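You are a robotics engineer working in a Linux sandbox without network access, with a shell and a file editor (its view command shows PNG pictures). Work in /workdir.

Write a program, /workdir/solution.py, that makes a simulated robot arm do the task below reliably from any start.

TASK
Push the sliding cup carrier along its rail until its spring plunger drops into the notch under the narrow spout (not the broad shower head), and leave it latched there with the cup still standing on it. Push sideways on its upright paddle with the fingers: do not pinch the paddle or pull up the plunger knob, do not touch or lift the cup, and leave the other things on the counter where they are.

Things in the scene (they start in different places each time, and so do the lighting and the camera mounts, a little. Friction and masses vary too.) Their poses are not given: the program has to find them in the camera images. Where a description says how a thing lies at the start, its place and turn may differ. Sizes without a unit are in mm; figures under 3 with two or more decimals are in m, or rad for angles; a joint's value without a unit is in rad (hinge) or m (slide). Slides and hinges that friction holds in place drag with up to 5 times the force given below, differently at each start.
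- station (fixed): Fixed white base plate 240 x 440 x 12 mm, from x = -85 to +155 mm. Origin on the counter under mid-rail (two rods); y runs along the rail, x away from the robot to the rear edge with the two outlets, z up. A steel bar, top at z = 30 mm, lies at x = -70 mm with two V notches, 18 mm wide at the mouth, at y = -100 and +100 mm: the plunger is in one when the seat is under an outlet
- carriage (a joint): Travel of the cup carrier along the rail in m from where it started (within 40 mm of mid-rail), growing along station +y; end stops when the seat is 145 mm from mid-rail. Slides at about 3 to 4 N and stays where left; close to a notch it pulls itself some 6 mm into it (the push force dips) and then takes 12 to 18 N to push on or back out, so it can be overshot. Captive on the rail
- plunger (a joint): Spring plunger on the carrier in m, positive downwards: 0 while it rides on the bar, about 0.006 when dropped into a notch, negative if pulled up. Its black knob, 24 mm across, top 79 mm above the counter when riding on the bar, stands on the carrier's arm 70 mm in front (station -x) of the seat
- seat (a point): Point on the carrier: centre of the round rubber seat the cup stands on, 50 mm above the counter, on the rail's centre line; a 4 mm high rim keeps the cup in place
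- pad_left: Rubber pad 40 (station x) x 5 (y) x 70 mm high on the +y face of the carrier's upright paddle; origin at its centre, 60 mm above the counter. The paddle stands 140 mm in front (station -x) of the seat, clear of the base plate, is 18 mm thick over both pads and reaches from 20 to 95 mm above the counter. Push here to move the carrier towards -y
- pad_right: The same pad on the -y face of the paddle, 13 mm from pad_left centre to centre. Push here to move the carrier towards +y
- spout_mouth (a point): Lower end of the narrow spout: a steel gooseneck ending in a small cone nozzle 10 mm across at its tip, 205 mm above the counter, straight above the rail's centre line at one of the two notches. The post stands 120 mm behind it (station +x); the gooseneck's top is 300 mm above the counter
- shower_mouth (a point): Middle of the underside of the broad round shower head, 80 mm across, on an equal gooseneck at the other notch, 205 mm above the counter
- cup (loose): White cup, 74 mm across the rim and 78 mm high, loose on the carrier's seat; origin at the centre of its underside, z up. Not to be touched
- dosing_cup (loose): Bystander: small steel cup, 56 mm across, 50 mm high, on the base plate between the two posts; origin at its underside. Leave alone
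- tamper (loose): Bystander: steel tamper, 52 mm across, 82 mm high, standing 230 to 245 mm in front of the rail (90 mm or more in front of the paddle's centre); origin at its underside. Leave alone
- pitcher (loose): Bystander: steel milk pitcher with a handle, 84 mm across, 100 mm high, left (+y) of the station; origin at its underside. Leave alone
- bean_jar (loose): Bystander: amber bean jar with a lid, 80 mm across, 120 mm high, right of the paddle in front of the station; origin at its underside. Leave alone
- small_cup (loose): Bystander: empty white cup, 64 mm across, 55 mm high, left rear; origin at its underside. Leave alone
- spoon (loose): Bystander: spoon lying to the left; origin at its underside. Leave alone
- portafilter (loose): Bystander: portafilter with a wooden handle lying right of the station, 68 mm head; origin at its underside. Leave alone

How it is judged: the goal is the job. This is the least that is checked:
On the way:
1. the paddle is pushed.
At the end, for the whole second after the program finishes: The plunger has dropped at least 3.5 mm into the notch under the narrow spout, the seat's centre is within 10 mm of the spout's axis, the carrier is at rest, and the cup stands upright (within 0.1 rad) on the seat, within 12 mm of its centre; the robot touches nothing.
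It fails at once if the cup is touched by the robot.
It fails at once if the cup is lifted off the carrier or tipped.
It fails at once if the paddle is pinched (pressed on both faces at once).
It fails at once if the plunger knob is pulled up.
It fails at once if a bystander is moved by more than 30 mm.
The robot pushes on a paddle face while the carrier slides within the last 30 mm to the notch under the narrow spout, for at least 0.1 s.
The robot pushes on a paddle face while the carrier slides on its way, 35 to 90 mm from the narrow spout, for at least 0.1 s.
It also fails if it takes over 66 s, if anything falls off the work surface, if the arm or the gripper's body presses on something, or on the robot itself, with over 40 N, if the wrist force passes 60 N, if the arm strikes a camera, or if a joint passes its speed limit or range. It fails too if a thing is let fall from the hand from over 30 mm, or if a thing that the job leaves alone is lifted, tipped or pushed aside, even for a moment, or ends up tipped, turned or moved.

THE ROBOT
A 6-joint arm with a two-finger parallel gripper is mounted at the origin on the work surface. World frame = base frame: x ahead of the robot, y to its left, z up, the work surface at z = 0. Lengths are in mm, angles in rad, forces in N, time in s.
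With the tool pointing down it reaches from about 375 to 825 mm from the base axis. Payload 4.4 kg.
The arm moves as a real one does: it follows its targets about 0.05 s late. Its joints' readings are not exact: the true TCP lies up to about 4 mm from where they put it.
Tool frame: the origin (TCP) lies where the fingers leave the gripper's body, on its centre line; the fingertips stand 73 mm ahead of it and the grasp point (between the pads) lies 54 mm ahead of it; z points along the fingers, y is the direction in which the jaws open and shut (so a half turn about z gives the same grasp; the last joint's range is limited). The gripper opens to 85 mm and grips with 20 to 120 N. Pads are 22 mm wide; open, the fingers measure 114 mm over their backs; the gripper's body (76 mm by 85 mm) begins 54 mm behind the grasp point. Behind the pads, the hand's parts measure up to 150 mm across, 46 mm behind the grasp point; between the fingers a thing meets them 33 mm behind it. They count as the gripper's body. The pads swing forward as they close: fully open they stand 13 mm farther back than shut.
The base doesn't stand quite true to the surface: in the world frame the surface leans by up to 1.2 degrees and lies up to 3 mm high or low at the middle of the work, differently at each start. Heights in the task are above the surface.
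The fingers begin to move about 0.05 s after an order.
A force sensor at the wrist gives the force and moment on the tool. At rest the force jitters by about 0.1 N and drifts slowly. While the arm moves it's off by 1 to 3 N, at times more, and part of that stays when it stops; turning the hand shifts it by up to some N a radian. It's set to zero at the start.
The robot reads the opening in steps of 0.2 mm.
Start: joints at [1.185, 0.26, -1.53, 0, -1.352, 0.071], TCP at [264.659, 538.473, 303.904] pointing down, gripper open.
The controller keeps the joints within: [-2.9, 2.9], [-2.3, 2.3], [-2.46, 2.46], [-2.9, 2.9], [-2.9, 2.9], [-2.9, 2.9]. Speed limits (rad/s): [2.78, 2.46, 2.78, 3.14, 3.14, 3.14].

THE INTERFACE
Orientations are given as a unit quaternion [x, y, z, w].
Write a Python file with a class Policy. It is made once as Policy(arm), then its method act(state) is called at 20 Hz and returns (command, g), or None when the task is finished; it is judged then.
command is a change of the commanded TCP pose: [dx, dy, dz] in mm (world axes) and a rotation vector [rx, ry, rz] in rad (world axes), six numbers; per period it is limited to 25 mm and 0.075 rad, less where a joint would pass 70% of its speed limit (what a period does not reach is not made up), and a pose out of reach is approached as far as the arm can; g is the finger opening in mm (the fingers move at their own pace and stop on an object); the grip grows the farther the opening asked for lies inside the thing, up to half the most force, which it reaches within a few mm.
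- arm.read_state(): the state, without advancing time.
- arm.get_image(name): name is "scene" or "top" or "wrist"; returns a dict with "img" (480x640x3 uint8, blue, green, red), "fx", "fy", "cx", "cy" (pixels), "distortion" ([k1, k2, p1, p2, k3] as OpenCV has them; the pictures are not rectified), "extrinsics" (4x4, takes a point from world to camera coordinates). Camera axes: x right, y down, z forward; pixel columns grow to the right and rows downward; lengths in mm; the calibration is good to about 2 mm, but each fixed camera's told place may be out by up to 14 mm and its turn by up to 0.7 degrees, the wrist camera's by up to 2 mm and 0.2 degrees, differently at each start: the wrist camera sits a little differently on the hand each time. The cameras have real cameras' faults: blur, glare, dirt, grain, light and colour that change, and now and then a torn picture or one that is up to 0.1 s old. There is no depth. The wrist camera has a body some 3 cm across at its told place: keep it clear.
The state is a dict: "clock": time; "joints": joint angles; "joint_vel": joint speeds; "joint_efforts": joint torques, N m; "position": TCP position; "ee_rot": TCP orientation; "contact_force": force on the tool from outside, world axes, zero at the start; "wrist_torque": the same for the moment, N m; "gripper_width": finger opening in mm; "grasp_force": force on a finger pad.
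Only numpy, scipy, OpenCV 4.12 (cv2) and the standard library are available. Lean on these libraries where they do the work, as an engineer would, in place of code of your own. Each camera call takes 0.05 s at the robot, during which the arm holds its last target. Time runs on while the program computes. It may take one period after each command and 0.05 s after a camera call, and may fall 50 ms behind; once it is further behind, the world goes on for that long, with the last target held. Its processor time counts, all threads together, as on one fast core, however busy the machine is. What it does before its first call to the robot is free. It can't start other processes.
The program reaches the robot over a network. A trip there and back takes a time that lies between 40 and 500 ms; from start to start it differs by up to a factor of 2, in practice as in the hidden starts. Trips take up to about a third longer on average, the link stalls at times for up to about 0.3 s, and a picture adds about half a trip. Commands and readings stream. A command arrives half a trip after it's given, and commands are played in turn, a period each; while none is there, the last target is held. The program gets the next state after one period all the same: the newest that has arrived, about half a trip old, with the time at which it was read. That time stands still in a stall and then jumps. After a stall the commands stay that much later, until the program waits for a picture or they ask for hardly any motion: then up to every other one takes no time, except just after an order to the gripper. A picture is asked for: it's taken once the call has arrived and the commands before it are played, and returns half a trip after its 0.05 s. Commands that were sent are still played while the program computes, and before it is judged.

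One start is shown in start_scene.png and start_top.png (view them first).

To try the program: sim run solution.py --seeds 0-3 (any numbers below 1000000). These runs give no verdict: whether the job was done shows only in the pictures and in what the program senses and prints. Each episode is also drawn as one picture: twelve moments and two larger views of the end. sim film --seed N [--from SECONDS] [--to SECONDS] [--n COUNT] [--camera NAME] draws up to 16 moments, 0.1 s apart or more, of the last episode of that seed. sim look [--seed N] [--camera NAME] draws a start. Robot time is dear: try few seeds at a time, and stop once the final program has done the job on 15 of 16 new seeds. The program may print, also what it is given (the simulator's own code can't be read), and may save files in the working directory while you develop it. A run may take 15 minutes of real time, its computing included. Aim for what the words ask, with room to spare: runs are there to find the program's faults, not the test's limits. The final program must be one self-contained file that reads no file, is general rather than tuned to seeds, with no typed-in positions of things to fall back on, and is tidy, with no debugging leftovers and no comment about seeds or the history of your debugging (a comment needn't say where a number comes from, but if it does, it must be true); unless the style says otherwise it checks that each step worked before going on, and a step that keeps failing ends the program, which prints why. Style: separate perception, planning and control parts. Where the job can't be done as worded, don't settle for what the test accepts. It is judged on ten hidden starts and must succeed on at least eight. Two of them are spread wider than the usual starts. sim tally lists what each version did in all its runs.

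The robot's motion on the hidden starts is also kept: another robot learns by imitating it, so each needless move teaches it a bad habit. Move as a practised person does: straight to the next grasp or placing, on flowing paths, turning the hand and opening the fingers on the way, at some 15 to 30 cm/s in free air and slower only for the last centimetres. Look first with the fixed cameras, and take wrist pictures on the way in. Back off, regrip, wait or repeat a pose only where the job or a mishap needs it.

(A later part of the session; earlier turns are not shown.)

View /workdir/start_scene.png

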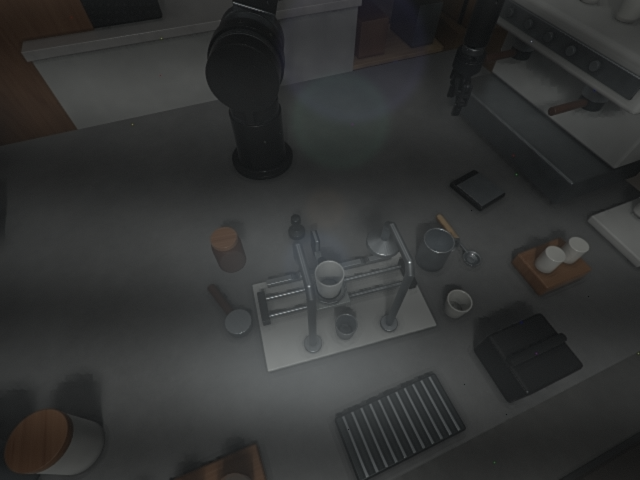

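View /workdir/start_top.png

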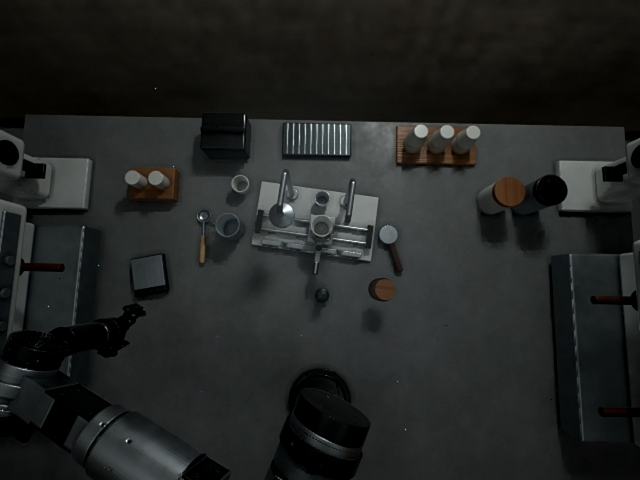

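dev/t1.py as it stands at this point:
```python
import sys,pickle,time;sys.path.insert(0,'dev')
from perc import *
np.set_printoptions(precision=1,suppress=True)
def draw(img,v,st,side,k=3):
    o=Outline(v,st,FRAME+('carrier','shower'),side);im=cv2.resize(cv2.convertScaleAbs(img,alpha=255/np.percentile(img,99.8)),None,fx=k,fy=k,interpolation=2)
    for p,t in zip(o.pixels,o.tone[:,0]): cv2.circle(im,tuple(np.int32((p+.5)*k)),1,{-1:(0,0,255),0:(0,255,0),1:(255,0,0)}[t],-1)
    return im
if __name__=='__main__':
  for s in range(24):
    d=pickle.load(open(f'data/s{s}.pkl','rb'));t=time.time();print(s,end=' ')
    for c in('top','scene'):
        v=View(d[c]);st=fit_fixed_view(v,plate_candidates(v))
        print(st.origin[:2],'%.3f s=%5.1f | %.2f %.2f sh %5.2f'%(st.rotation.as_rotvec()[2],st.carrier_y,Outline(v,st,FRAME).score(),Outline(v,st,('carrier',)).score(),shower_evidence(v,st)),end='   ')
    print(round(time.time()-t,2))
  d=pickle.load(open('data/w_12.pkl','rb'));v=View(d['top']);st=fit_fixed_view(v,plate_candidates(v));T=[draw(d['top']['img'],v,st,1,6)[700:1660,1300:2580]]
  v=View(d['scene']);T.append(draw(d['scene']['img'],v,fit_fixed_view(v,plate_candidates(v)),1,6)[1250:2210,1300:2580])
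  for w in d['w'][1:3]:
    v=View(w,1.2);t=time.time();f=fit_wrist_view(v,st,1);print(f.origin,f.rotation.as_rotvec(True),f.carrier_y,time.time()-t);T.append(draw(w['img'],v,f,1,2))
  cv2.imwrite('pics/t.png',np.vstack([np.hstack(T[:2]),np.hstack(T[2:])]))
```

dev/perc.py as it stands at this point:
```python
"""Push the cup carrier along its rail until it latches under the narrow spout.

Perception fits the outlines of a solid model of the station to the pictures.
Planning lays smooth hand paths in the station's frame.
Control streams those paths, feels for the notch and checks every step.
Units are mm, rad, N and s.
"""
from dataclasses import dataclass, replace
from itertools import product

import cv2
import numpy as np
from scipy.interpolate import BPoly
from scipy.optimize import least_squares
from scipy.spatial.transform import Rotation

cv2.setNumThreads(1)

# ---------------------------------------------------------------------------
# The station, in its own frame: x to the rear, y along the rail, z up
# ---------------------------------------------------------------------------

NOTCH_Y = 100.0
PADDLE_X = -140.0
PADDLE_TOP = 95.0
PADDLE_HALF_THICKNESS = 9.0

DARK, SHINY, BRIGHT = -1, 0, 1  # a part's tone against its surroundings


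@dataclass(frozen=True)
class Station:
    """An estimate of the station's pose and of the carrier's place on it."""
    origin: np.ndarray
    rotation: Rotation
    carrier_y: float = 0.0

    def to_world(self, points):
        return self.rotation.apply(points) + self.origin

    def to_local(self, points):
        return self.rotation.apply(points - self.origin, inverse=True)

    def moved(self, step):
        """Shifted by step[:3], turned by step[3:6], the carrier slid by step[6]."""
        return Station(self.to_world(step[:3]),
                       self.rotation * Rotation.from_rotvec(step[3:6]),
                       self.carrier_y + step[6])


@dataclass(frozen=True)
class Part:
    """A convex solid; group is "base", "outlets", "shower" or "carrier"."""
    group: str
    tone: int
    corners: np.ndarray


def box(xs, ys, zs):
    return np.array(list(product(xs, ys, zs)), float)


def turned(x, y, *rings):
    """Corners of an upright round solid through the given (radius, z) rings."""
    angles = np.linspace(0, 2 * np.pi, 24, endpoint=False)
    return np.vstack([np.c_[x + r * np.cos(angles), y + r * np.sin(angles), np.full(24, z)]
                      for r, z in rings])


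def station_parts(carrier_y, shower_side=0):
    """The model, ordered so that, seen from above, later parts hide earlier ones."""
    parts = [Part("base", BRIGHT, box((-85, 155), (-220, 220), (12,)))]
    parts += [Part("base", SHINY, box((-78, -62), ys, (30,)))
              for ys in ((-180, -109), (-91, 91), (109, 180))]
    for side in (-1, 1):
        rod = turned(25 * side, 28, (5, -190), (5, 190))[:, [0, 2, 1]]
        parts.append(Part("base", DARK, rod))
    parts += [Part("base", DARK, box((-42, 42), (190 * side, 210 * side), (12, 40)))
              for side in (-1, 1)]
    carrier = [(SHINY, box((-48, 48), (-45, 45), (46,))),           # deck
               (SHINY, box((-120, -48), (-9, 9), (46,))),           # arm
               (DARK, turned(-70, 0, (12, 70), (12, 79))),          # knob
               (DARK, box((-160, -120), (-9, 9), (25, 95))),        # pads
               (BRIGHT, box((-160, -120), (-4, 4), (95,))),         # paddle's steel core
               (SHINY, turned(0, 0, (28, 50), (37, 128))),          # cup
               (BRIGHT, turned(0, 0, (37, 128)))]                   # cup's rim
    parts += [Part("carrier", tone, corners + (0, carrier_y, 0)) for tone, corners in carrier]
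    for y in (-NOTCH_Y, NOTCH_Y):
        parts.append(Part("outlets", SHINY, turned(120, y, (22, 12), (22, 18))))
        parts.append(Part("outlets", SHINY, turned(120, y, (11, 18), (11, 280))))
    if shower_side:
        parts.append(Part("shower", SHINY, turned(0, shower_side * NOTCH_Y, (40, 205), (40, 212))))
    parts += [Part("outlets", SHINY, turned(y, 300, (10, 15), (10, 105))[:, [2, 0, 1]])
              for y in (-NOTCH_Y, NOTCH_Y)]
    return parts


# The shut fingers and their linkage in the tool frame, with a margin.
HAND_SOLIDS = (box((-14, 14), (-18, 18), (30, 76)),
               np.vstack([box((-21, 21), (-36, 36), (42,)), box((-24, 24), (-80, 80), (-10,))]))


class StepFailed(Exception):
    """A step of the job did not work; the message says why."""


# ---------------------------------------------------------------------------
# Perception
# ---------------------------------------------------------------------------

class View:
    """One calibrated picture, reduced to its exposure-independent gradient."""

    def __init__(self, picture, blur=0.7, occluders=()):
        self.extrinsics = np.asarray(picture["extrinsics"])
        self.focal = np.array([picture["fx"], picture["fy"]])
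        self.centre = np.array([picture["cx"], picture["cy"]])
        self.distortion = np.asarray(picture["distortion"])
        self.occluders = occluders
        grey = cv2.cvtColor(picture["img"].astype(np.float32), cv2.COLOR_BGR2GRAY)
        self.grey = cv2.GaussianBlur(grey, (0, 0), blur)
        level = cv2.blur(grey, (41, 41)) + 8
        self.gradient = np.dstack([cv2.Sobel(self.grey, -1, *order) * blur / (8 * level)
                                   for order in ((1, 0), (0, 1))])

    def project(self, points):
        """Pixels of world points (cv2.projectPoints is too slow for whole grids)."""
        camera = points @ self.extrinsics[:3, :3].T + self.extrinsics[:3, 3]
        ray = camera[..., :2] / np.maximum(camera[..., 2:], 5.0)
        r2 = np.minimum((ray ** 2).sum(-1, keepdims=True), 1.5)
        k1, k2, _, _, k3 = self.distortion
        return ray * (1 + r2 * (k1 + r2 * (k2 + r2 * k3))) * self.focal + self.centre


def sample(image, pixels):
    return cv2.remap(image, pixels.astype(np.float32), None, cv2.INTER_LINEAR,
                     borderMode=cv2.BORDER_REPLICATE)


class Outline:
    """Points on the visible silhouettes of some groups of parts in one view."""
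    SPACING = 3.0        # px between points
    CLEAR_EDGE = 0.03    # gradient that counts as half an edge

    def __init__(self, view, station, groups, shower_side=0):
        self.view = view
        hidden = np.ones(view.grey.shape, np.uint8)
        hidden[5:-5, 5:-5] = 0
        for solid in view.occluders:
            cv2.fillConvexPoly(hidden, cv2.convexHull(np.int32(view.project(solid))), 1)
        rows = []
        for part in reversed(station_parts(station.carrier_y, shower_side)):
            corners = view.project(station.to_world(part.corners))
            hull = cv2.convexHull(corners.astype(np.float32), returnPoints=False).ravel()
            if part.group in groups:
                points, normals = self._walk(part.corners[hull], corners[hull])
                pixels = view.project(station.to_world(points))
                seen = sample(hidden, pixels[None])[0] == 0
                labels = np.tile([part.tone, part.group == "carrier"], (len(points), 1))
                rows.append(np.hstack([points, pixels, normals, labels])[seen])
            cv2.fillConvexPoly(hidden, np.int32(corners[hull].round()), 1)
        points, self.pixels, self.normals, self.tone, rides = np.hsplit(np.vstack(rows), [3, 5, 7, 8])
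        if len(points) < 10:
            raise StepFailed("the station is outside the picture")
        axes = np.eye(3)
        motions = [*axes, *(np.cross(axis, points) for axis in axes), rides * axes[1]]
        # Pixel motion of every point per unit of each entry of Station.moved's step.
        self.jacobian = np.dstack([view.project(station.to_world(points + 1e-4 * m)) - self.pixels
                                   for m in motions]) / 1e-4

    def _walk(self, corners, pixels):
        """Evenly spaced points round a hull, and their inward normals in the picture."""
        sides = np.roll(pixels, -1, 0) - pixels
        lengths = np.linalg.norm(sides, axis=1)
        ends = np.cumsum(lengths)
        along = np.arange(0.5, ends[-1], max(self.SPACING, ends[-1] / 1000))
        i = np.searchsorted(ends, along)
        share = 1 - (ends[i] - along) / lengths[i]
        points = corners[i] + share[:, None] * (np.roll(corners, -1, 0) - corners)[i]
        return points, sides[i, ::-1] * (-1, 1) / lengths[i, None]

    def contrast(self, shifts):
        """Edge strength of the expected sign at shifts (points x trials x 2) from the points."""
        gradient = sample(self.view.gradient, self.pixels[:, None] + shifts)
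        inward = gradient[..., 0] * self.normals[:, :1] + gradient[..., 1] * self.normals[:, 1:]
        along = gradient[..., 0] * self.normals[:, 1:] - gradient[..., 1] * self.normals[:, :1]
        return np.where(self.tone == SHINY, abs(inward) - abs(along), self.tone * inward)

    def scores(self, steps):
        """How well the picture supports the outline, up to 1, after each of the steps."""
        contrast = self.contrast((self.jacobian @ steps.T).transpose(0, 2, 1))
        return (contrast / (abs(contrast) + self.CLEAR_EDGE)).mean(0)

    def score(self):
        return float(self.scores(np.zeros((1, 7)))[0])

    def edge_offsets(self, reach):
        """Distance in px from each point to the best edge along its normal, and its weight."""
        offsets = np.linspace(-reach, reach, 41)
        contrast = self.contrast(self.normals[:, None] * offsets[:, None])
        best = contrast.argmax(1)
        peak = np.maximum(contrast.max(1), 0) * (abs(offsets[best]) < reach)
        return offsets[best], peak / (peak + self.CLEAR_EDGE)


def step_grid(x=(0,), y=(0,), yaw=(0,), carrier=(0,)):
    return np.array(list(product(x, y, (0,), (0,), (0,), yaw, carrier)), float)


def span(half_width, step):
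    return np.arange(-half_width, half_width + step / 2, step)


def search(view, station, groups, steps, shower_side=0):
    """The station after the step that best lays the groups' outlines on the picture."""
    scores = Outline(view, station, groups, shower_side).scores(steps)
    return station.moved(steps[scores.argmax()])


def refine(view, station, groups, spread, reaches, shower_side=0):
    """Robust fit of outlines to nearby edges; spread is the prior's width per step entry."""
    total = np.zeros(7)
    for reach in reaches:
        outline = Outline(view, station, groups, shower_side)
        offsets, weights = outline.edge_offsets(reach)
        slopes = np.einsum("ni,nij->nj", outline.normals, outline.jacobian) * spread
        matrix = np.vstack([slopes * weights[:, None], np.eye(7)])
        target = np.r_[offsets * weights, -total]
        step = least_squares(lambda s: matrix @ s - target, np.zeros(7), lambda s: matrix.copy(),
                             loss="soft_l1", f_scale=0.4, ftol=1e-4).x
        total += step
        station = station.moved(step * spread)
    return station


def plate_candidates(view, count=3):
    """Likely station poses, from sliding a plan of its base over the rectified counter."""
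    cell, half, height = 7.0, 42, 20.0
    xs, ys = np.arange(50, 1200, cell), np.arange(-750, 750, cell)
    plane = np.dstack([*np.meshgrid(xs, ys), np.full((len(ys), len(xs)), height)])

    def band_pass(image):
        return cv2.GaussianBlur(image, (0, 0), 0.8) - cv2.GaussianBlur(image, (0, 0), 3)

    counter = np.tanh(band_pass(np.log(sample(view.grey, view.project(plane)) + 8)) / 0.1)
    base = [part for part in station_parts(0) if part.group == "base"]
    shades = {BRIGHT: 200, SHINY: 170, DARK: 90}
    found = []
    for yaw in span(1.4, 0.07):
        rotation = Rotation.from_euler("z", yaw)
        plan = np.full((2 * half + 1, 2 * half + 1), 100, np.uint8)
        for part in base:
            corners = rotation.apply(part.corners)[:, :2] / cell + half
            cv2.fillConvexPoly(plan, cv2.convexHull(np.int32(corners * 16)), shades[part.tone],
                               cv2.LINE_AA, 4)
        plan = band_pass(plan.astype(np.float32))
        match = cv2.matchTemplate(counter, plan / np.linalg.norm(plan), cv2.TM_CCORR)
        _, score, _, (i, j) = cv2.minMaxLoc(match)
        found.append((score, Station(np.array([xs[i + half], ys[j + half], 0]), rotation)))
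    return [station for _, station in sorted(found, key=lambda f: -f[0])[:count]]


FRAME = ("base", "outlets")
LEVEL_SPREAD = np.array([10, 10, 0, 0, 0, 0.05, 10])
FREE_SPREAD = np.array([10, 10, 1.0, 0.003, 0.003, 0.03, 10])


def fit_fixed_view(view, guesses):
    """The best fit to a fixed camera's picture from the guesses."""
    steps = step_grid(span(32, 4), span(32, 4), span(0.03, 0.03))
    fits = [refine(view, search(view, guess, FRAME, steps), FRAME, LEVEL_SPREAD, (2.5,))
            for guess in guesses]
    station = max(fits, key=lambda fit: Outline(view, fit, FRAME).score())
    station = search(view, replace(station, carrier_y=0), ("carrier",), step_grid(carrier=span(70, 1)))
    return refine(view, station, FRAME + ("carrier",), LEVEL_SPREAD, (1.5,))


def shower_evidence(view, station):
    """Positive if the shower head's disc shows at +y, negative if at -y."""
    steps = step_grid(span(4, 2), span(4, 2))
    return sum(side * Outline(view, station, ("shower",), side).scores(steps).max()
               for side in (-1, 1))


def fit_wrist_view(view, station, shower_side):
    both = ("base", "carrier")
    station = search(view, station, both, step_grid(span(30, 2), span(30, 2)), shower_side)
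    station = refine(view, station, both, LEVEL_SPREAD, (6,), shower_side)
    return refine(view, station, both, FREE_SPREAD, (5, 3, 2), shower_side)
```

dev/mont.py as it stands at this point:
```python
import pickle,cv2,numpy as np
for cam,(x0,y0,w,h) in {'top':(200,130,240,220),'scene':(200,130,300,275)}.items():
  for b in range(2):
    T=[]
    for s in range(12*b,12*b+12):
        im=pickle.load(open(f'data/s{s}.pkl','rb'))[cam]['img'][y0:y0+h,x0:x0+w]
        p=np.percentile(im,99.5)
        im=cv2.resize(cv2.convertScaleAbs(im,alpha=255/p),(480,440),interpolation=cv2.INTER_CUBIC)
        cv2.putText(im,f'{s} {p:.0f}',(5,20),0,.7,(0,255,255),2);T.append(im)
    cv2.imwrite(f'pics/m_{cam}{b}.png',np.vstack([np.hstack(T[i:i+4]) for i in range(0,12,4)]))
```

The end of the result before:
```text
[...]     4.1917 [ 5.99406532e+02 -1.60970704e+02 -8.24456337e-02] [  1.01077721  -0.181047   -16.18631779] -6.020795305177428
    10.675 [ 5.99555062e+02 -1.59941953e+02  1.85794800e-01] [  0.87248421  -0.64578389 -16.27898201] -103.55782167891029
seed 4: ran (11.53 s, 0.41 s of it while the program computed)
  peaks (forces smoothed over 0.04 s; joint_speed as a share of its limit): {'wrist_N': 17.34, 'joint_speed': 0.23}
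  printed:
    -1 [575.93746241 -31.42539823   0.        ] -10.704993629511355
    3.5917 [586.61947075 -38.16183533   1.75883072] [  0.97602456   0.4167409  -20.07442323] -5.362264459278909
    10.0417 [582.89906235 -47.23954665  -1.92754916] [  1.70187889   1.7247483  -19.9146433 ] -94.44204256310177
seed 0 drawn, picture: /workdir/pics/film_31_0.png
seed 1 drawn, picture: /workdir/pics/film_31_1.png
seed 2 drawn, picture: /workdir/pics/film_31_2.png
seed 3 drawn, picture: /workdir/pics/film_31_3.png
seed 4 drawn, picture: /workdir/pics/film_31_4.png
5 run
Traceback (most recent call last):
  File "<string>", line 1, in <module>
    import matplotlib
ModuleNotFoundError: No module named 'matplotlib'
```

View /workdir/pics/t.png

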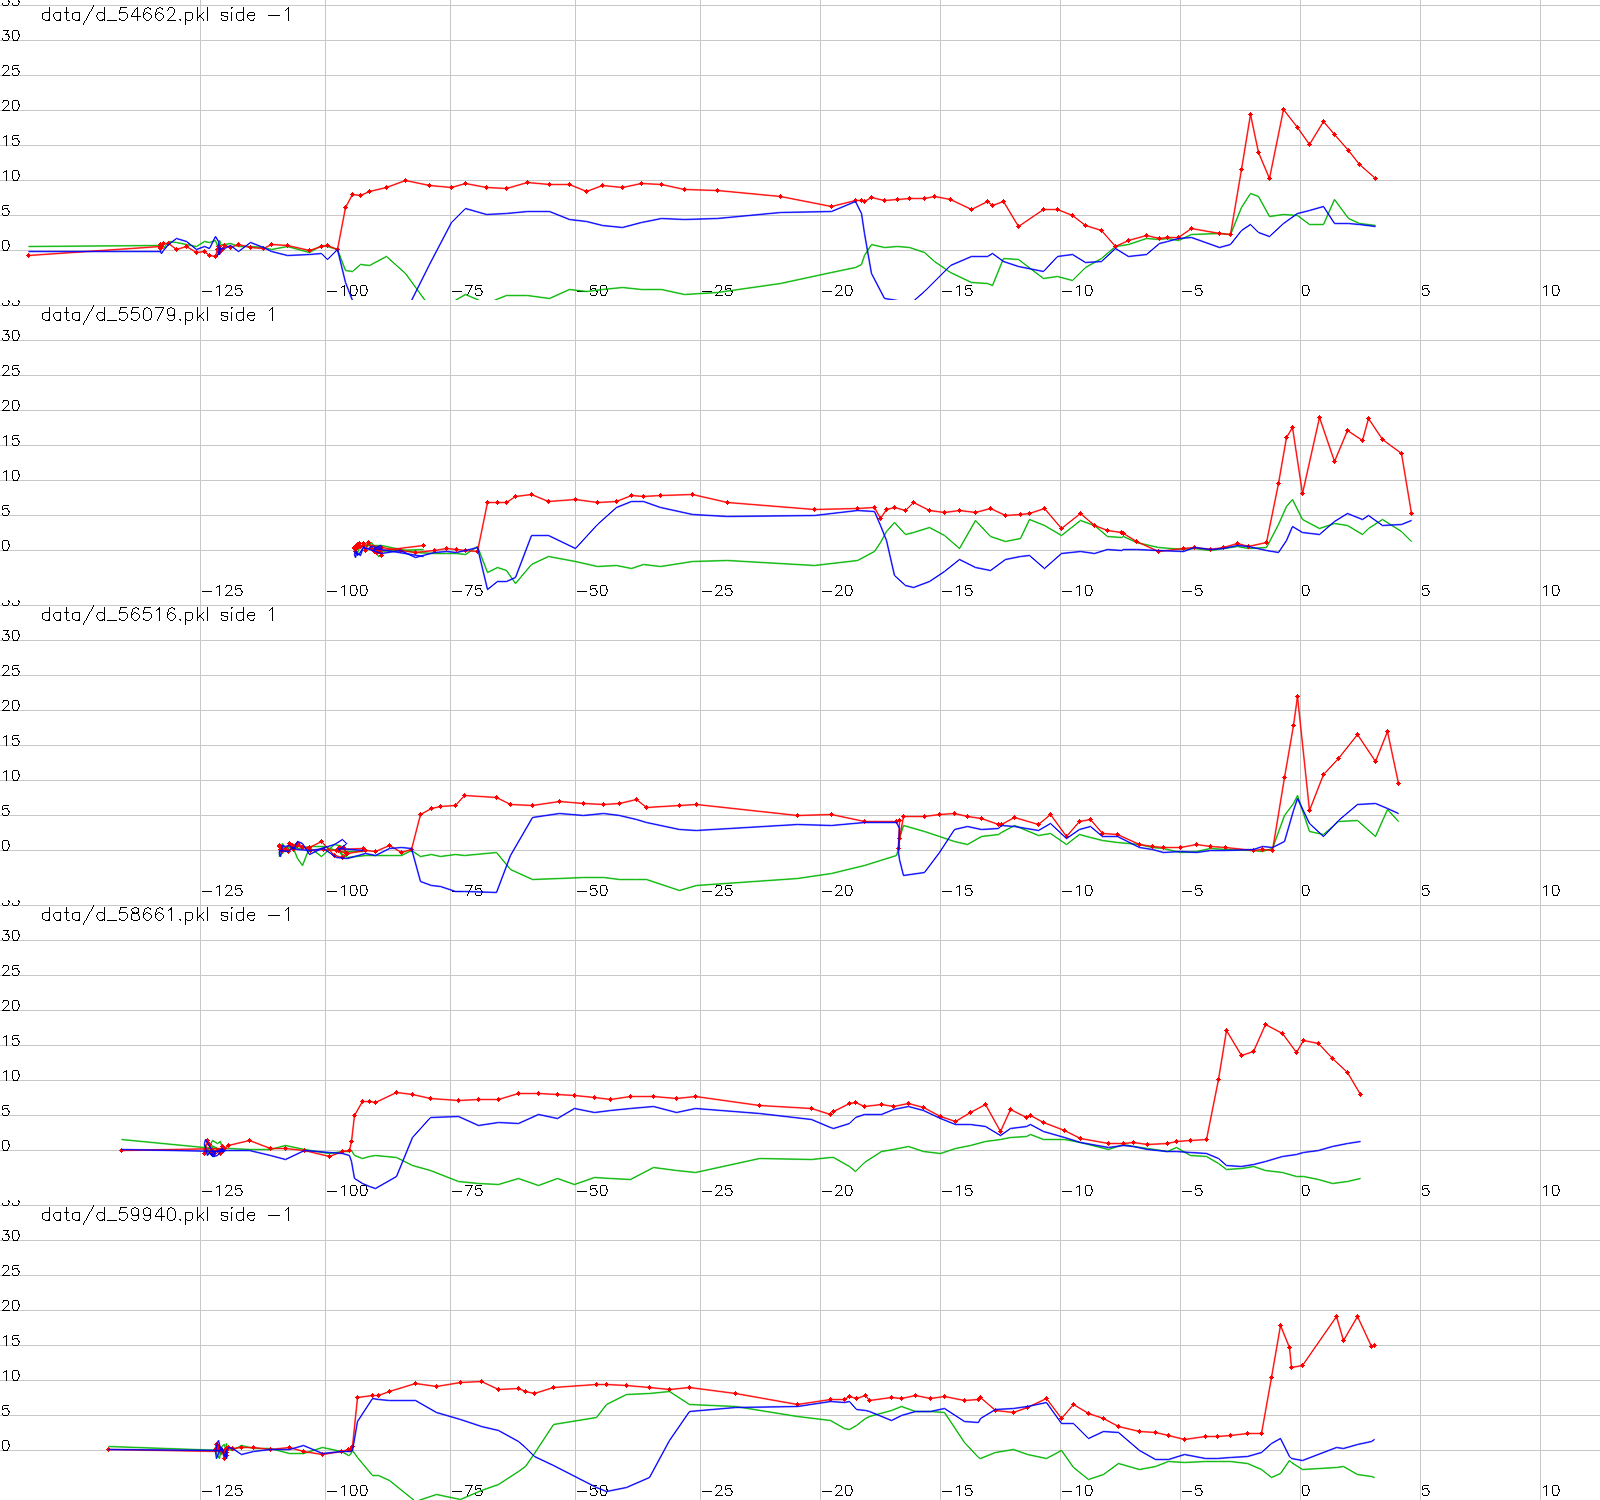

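```bash
cd /workdir; cat > dev/t2.py <<'E'
import sys,glob;sys.path.insert(0,'dev')
from t1 import *
T=[]
for f in sorted(glob.glob('data/d_*')):
    d=pickle.load(open(f,'rb'))
    for w,q,g,_ in d['w']:
        R=Rotation.from_quat(q['ee_rot']);v=View(w,1.2,[R.apply(h)+q['position'] for h in HAND_SOLIDS])
        st=fit_wrist_view(v,Station(**g),-d['side']);T.append(draw(w['img'],v,st,-d['side'],2)[:,560:])
        print(f,st.origin,st.carrier_y,R.inv().apply(np.linalg.inv(w['extrinsics'])[:3,3]-q['position']),np.abs(q['joint_vel']).max())
cv2.imwrite('pics/t.png',np.vstack([np.hstack([T[0],T[6],T[2]]),np.hstack([T[1],T[7],T[3]])]))
st=Station(**d['w'][0][3])
for l in d['log']:
    if l[0] in 'fh': print(l[1]['clock'],st.to_local(l[2]),st.to_local(l[1]['position']),l[1]['contact_force'])
E
python3 dev/t2.py
```

View /workdir/pics/t.png

View /workdir/pics/film_31_1.png

```text
data/d_54662.pkl [546.6 173.9   0.8] -3.9896655307273043 [ 80.4  -2.6 -69.2] 0.020269999793679796
data/d_54662.pkl [550.  168.9   0.2] -97.95791565094932 [ 79.4  -1.7 -69.1] 0.009204437331633064
data/d_55079.pkl [ 550.8 -153.9   -0.4] 30.315192236497094 [ 79.5  -3.3 -69. ] 0.014636047655745239
data/d_55079.pkl [ 552.5 -151.4   -0.4] 100.30821374717173 [ 79.3  -1.8 -69. ] 0.0249738655222838
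data/d_56516.pkl [ 565.2 -116.3   -1. ] 15.958754371421847 [ 79.   -3.5 -69.2] 0.014236068984036294
data/d_56516.pkl [ 563.6 -118.6   -0.9] 100.5172562456771 [ 79.2  -1.9 -68.9] 0.010777886948094284
data/d_58661.pkl [586.6 -38.2   1.8] -5.362264459278909 [ 78.9  -3.2 -69.9] 0.028175536150330808
data/d_58661.pkl [582.9 -47.2  -1.9] -94.44204256310177 [ 79.7  -1.5 -69.1] 0.01269985479147584
data/d_59940.pkl [ 599.4 -161.    -0.1] -6.020795305177428 [ 79.7  -3.5 -69.3] 0.0031353331534326673
data/d_59940.pkl [ 599.6 -159.9    0.2] -103.55782167891029 [ 79.5  -1.2 -69.6] 0.0052459540954853
6.7333 [-140.   -60.6  145. ] [-140.7  -36.3  144.9] [ 8.9  7.2 -5.7]
6.7833 [-140.   -61.2  145. ] [-140.9  -40.3  144.9] [10.3  6.7 -5.2]
6.8417 [-140.   -61.8  145. ] [-141.2  -45.   145. ] [10.3  6.4 -3.8]
6.8917 [-140.   -62.4  145. ] [-141.5  -48.9  145. ] [10.4  6.   1.5]
6.9417 [-140.  -63.  145.] [-142.   -52.9  144.7] [8.8 6.6 5.7]
6.9917 [-140.   -63.6  145. ] [-142.5  -56.5  144.4] [8.1 5.9 6.1]
7.0417 [-140.   -64.2  145. ] [-143.   -59.1  144. ] [6.3 4.8 6.3]
7.0917 [-140.   -64.8  145. ] [-143.3  -60.4  143.6] [6.  5.6 7.1]
7.1583 [-140.   -65.4  145. ] [-143.5  -61.   143.3] [4.9 6.  6.9]
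7.2083 [-140.  -66.  145.] [-143.5  -61.2  143.2] [5.  6.4 7. ]
7.2583 [-140.   -66.6  145. ] [-143.6  -61.5  143.2] [5.4 6.  6. ]
7.3 [-140.   -67.2  145. ] [-143.6  -61.9  143.2] [6.5 6.2 5.8]
7.3167 [-140.   -67.8  145. ] [-143.6  -62.1  143.2] [6.5 5.4 5.6]
7.4 [-140.   -68.4  145. ] [-143.7  -63.   143.2] [7.5 5.6 4.4]
7.4333 [-140.  -69.  145.] [-143.8  -63.4  143.2] [8.1 5.3 5.1]
7.4833 [-140.   -69.6  145. ] [-143.9  -64.   143.1] [7.3 5.8 5.6]
7.5333 [-140.   -70.2  145. ] [-144.   -64.6  143. ] [7.3 5.5 5.6]
7.5833 [-140.   -70.8  145. ] [-144.1  -65.2  142.9] [7.3 5.7 6.1]
7.65 [-140.   -71.4  145. ] [-144.1  -66.   142.9] [2.9 6.4 4.2]
7.7 [-140.  -72.  145.] [-144.   -66.6  142.9] [0.9 7.1 4.1]
7.7083 [-140.   -72.6  145. ] [-144.   -66.7  143. ] [0.9 7.4 4.6]
7.7583 [-140.   -73.2  145. ] [-144.   -67.3  142.9] [1.2 5.4 5.9]
7.8167 [-140.   -73.8  145. ] [-144.1  -68.   142.9] [1.5 5.1 6. ]
7.8667 [-140.   -74.4  145. ] [-144.   -68.6  142.9] [1.1 5.9 6.3]
7.9333 [-140.  -75.  145.] [-144.   -69.4  142.9] [0.9 7.3 6.9]
7.9833 [-140.   -75.6  145. ] [-144.1  -70.   142.9] [1.2 4.3 3.8]
8.025 [-140.   -76.2  145. ] [-144.   -70.6  142.9] [-0.6  6.8  3.9]
8.075 [-140.   -76.8  145. ] [-143.9  -71.2  142.9] [-2.7  6.1  1.7]
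8.125 [-140.   -77.4  145. ] [-143.9  -71.8  142.9] [-2.2  5.3  2.7]
8.175 [-140.  -78.  145.] [-143.8  -72.5  142.8] [-0.9  3.7  2.6]
8.2417 [-140.   -78.6  145. ] [-143.7  -73.3  142.9] [-2.   3.3 -0. ]
8.2917 [-140.   -79.2  145. ] [-143.3  -74.   143.1] [-1.6  3.1 -1.3]
8.3333 [-140.   -79.8  145. ] [-142.7  -74.5  143.5] [-1.   2.5 -1.4]
8.3833 [-140.   -80.4  145. ] [-141.8  -75.2  144. ] [-1.3  1.9 -0.6]
8.45 [-140.  -81.  145.] [-140.7  -76.1  144.6] [-1.   2.4 -1.1]
8.4917 [-140.   -81.6  145. ] [-140.2  -76.6  144.9] [-1.1  2.3 -1.2]
8.5333 [-140.   -82.2  145. ] [-139.9  -77.1  145.1] [-1.   2.4 -1.1]
8.5917 [-140.   -82.8  145. ] [-139.6  -77.8  145.1] [-1.2  2.8 -0.8]
8.6417 [-140.   -83.4  145. ] [-139.6  -78.4  145.1] [-1.9  3.  -0.4]
8.6833 [-140.  -84.  145.] [-139.6  -78.8  145.1] [-0.9 11.   1.2]
8.725 [-140.   -84.6  145. ] [-139.6  -79.2  145.1] [ 1.8 18.   2. ]
8.775 [-140.   -84.6  145. ] [-139.6  -79.5  145.2] [ 2.7 14.5 -0.7]
8.7833 [-140.   -84.6  145. ] [-139.6  -79.6  145.2] [ 1.5 11.8 -1. ]
8.8333 [-140.   -84.6  145. ] [-139.6  -80.1  145.2] [ 0.6 12.4 -1.3]
8.9583 [-140.   -84.6  145. ] [-139.6  -81.5  145.2] [ 3.  19.   0.7]
8.9833 [-140.   -84.6  145. ] [-139.6  -81.8  145.2] [ 2.  15.7  0.5]
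9.0333 [-140.   -84.6  145. ] [-139.6  -82.4  145.2] [ 2.  19.3  1.1]
9.0833 [-140.   -84.6  145. ] [-139.6  -83.   145.2] [ 0.4 15.2  1.4]
9.0917 [-140.   -84.6  145. ] [-139.6  -83.1  145.2] [ 0.4 15.4  1.7]
```

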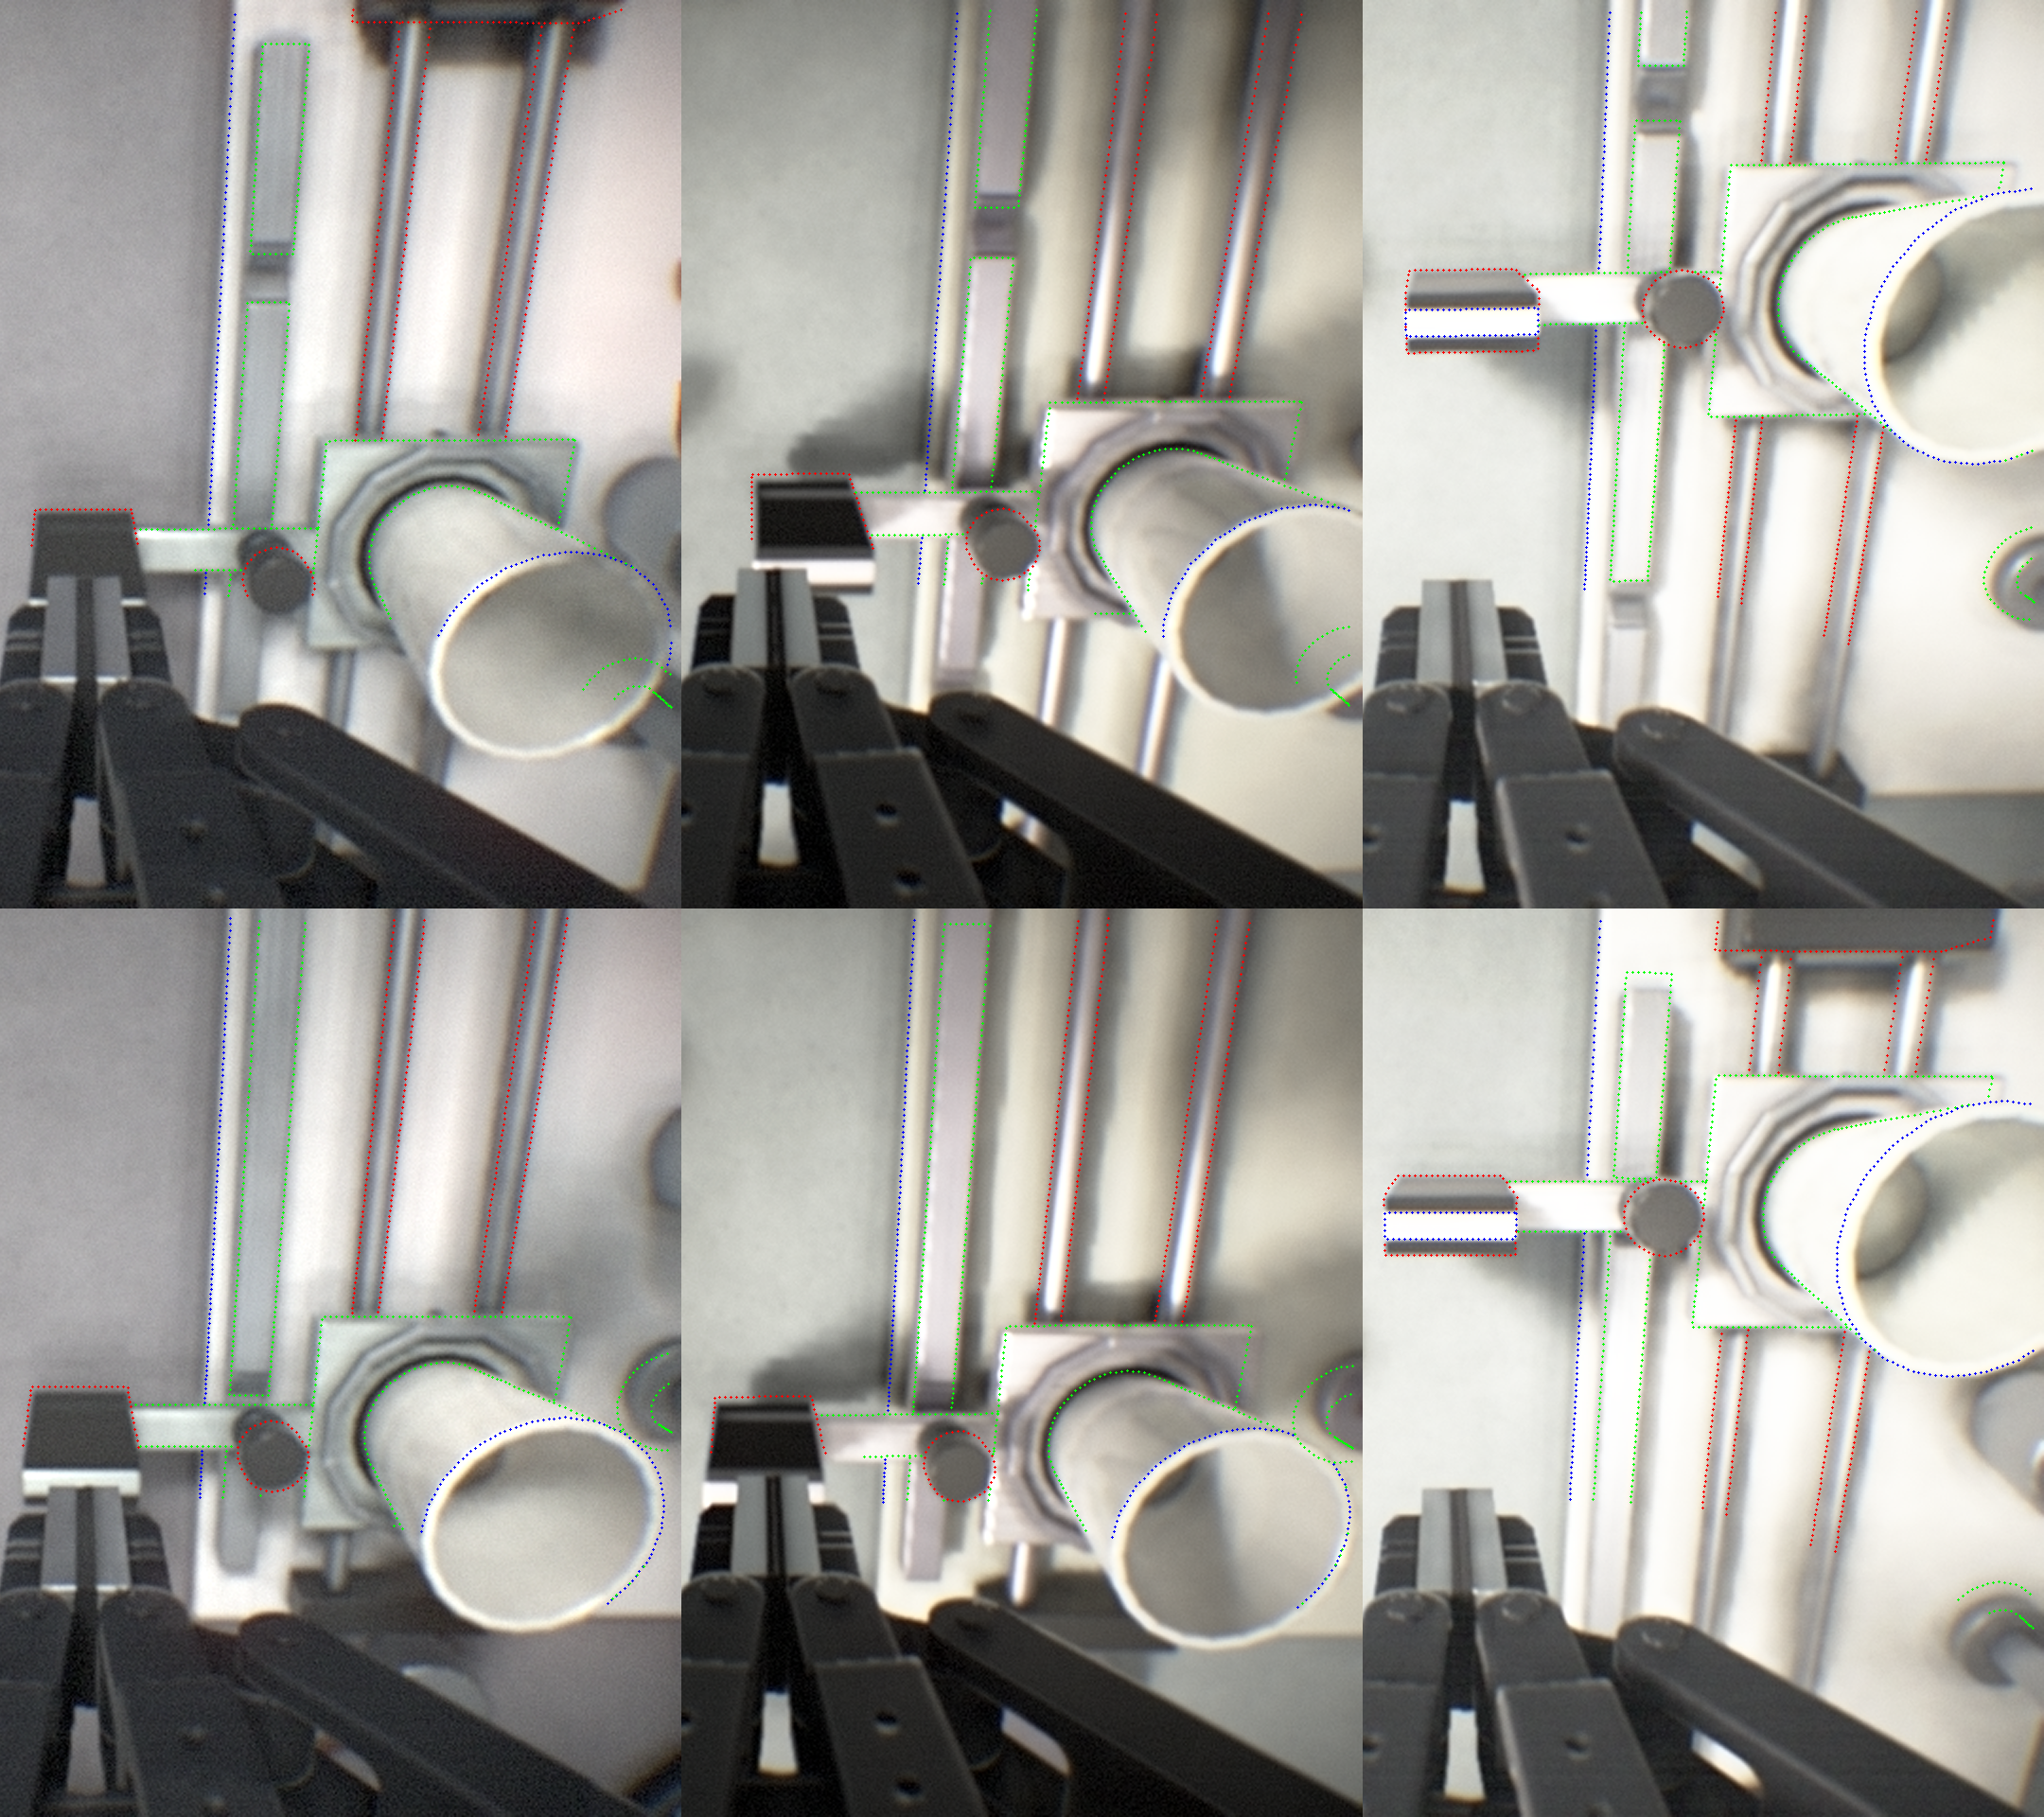

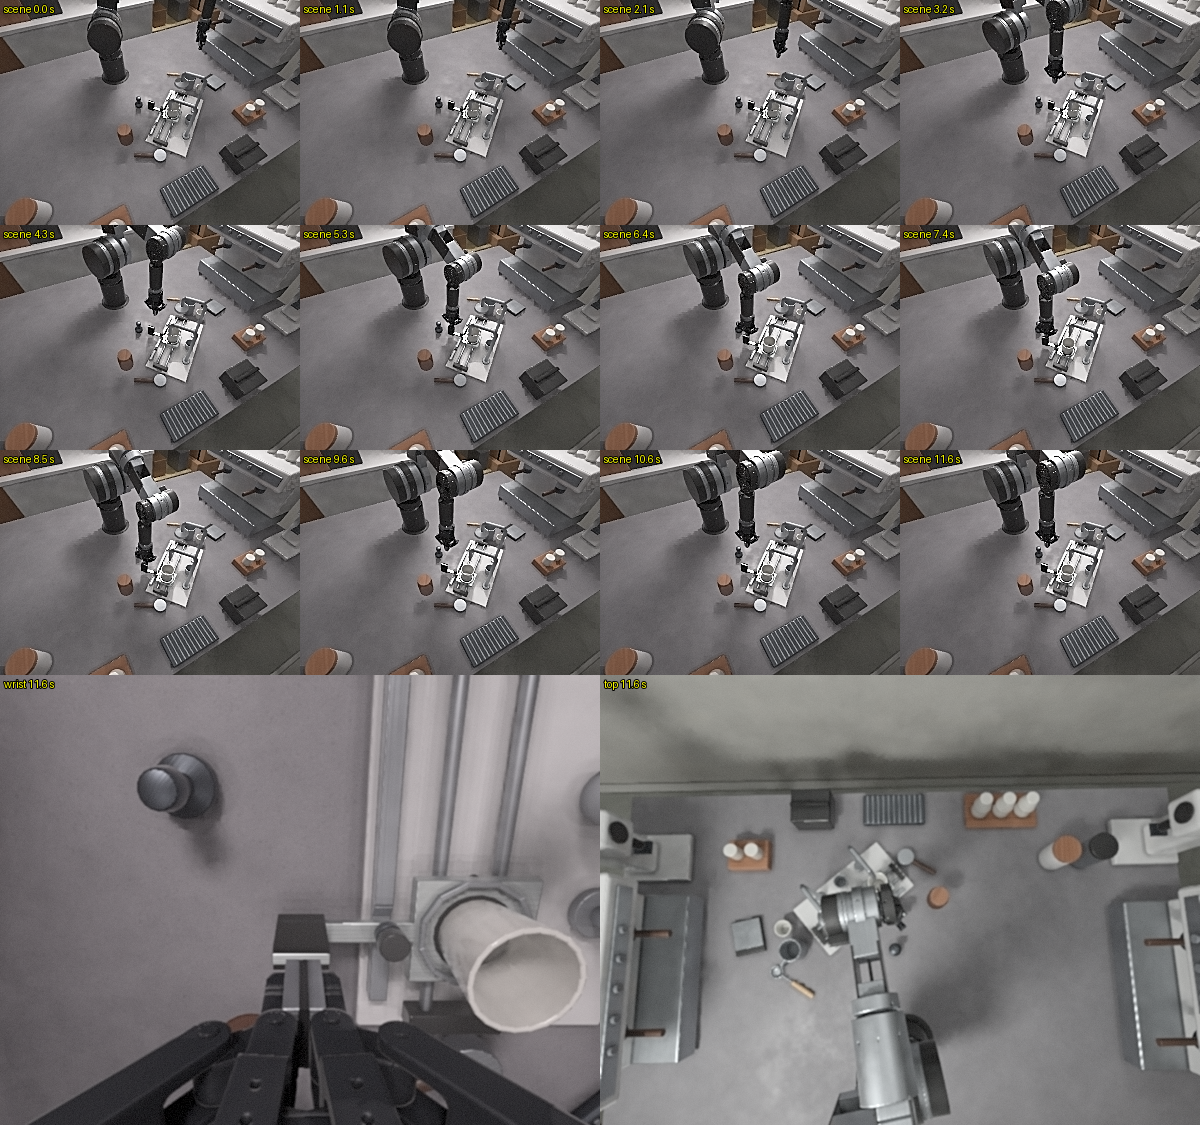

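```bash
cd /workdir; python3 - <<'E'
s=open('dev/perc.py').read()
a=s.index('    carrier = [(SHINY');b=s.index('    for y in (-NOTCH_Y, NOTCH_Y):\n        parts.append')
s=s[:a]+'''    riders = [Part("carrier", SHINY, box((-48, 48), (-45, 45), (46,))),      # deck
              Part("carrier", SHINY, box((-120, -48), (-9, 9), (46,))),      # arm
              Part("carrier", DARK, turned(-70, 0, (12, 70), (12, 79))),     # knob
              Part("carrier", DARK, box((-160, -120), (-9, 9), (25, 95))),   # pads
              Part("carrier", BRIGHT, box((-160, -120), (-4, 4), (95,))),    # paddle's steel core
              Part("cup", SHINY, turned(0, 0, (28, 50), (37, 128))),         # wall
              Part("cup", BRIGHT, turned(0, 0, (37, 128)))]                  # rim
    parts += [replace(part, corners=part.corners + (0, carrier_y, 0)) for part in riders]
'''+s[b:]
s=s.replace('"shower" or "carrier"','"shower", "carrier" or "cup"').replace('carrier_y=0), ("carrier",)','carrier_y=0), ("carrier", "cup")')
a=s.index('HAND_SOLIDS =');b=s.index('\n\nclass StepFailed')
s=s[:a]+'''HAND_SOLIDS = (box((-13, 13), (-18, 18), (30, 73)),
               np.vstack([box((-18, 18), (-34, 34), (33,)), box((-18, 18), (-68, 68), (-15,))]))
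'''+s[b:]
open('dev/perc.py','w').write(s)
E
cat > dev/cal.py <<'E'
import sys,glob,pickle;sys.path.insert(0,'dev')
import perc
from perc import *
P=dict(bw=8,be=175,rx=25,rz=28,rr=5,kx=42,k0=190,k1=210,kz=40,dx=48,dy=45,dz=46,aw=9,az=46,pz=25,pr=11,fr=22,gz=300,gr=10,sz=212)
def parts(cy,side=0):
    globals().update(P)
    p=[Part("base",BRIGHT,box((-85,155),(-220,220),(12,)))]+[Part("base",SHINY,box((-70-bw,-70+bw),ys,(30,))) for ys in((-be,-109),(-91,91),(109,be))]
    p+=[Part("base",DARK,turned(rx*s,rz,(rr,-k0),(rr,k0))[:,[0,2,1]]) for s in(-1,1)]+[Part("base",DARK,box((-kx,kx),(k0*s,k1*s),(12,kz))) for s in(-1,1)]
    r=[Part("carrier",SHINY,box((-dx,dx),(-dy,dy),(dz,))),Part("carrier",SHINY,box((-120,-dx),(-aw,aw),(az,))),Part("carrier",DARK,turned(-70,0,(12,70),(12,79))),Part("carrier",DARK,box((-160,-120),(-9,9),(pz,95))),Part("carrier",BRIGHT,box((-160,-120),(-4,4),(95,))),Part("cup",SHINY,turned(0,0,(28,50),(37,128))),Part("cup",BRIGHT,turned(0,0,(37,128)))]
    p+=[replace(q,corners=q.corners+(0,cy,0)) for q in r]
    for y in(-100,100): p+=[Part("outlets",SHINY,turned(120,y,(fr,12),(fr,18))),Part("outlets",SHINY,turned(120,y,(pr,18),(pr,280)))]
    if side:p.append(Part("shower",SHINY,turned(0,side*100,(40,205),(40,sz))))
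    return p+[Part("outlets",SHINY,turned(y,gz,(gr,15),(gr,105))[:,[2,0,1]]) for y in(-100,100)]
perc.station_parts=parts
W=[];F=[]
for f in sorted(glob.glob('data/d_*')):
    d=pickle.load(open(f,'rb'))
    for i,(w,q,g,_) in enumerate(d['w']):
        R=Rotation.from_quat(q['ee_rot']);W.append([View(w,1.2,[R.apply(h)+q['position'] for h in HAND_SOLIDS]),replace(Station(**g),carrier_y=g['carrier_y']*(1+.04*i)),-d['side']])
for s in range(24):
    d=pickle.load(open(f'data/s{s}.pkl','rb'))
    for c in('top','scene'):
        v=View(d[c]);st=fit_fixed_view(v,plate_candidates(v));F.append([v,st,int(np.sign(shower_evidence(v,st)))])
ALL=FRAME+('carrier','shower')
for w in W:w[1]=fit_wrist_view(*w)
for it in range(4):
    for w in W:w[1]=refine(w[0],w[1],('base','carrier'),FREE_SPREAD,(4,2),w[2])
    for w in F:w[1]=refine(w[0],w[1],ALL,np.array([10,10,8,.02,.02,.03,10]),(1.5,1.2),w[2])
    print(np.round([w[1].carrier_y for w in W],1),np.round([w[1].carrier_y for w in F[:10]],1),np.std([a[1].carrier_y-b[1].carrier_y for a,b in zip(F[::2],F[1::2])]))
    for k in P:
        c=P[k];sc=[];D=np.array([-2,-1,-.5,0,.5,1,2])
        for e in D:
            P[k]=c+e;sc.append(np.mean([Outline(v,s,('base','carrier'),sd).score() for v,s,sd in W])+np.mean([Outline(v,s,ALL,sd).score() for v,s,sd in F]))
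        P[k]=float(c+D[np.argmax(sc)])
    print(P,max(sc),flush=True)
E
time OMP_NUM_THREADS=1 python3 dev/cal.py
```

```text
[  -3.7 -105.1   29.6   99.6   16.4  103.4  -10.  -104.    -6.  -103.5] [ 31.9  31.6  -7.4  -4.8  17.1  19.5  -7.8  -9.4  -8.7 -11. ] 1.580652988881489
{'bw': 8.0, 'be': 177.0, 'rx': 25.5, 'rz': 27.5, 'rr': 7.0, 'kx': 43.0, 'k0': 189.0, 'k1': 210.5, 'kz': 40.5, 'dx': 49.0, 'dy': 45.0, 'dz': 46.5, 'aw': 9.0, 'az': 46.0, 'pz': 27.0, 'pr': 9.0, 'fr': 24.0, 'gz': 298.0, 'gr': 8.0, 'sz': 214.0} 0.922684681543896
[  -5.7 -104.    30.7   99.7   16.2  101.9   -8.5 -104.6   -7.2 -103.4] [ 33.1  32.9  -7.2  -5.8  17.9  18.4  -8.   -8.7 -10.2 -10.5] 1.0631768149312675
{'bw': 8.0, 'be': 179.0, 'rx': 24.5, 'rz': 27.5, 'rr': 9.0, 'kx': 42.0, 'k0': 189.0, 'k1': 211.0, 'kz': 40.5, 'dx': 49.0, 'dy': 45.0, 'dz': 46.0, 'aw': 8.5, 'az': 46.0, 'pz': 27.5, 'pr': 8.0, 'fr': 25.0, 'gz': 296.0, 'gr': 7.5, 'sz': 215.0} 1.0407277887574609
[  -2.4 -103.8   31.   100.1   19.3  102.    -7.9 -106.3   -7.5 -103.4] [ 32.8  33.5  -6.7  -6.5  18.2  18.5  -8.2  -8.8 -10.7 -10.5] 0.7325106301656219
{'bw': 8.0, 'be': 179.5, 'rx': 25.0, 'rz': 26.5, 'rr': 9.0, 'kx': 42.0, 'k0': 189.0, 'k1': 211.0, 'kz': 40.5, 'dx': 49.5, 'dy': 44.5, 'dz': 46.0, 'aw': 8.5, 'az': 46.0, 'pz': 27.5, 'pr': 8.0, 'fr': 25.0, 'gz': 295.0, 'gr': 7.5, 'sz': 215.0} 1.0597297660720586
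[   0.4 -104.1   30.8  100.2   18.8  101.7   -7.5 -106.4   -7.4 -104.4] [ 32.8  33.6  -6.1  -6.9  18.6  18.4  -8.2  -8.7 -11.  -10.6] 0.7340345041733688
{'bw': 8.5, 'be': 179.0, 'rx': 25.0, 'rz': 26.5, 'rr': 9.5, 'kx': 42.0, 'k0': 188.0, 'k1': 211.0, 'kz': 41.0, 'dx': 48.5, 'dy': 44.5, 'dz': 46.0, 'aw': 8.5, 'az': 46.5, 'pz': 27.5, 'pr': 8.0, 'fr': 25.0, 'gz': 294.5, 'gr': 7.5, 'sz': 214.5} 1.0598714139385754

real	2m9.249s
user	2m7.325s
sys	0m1.204s
```

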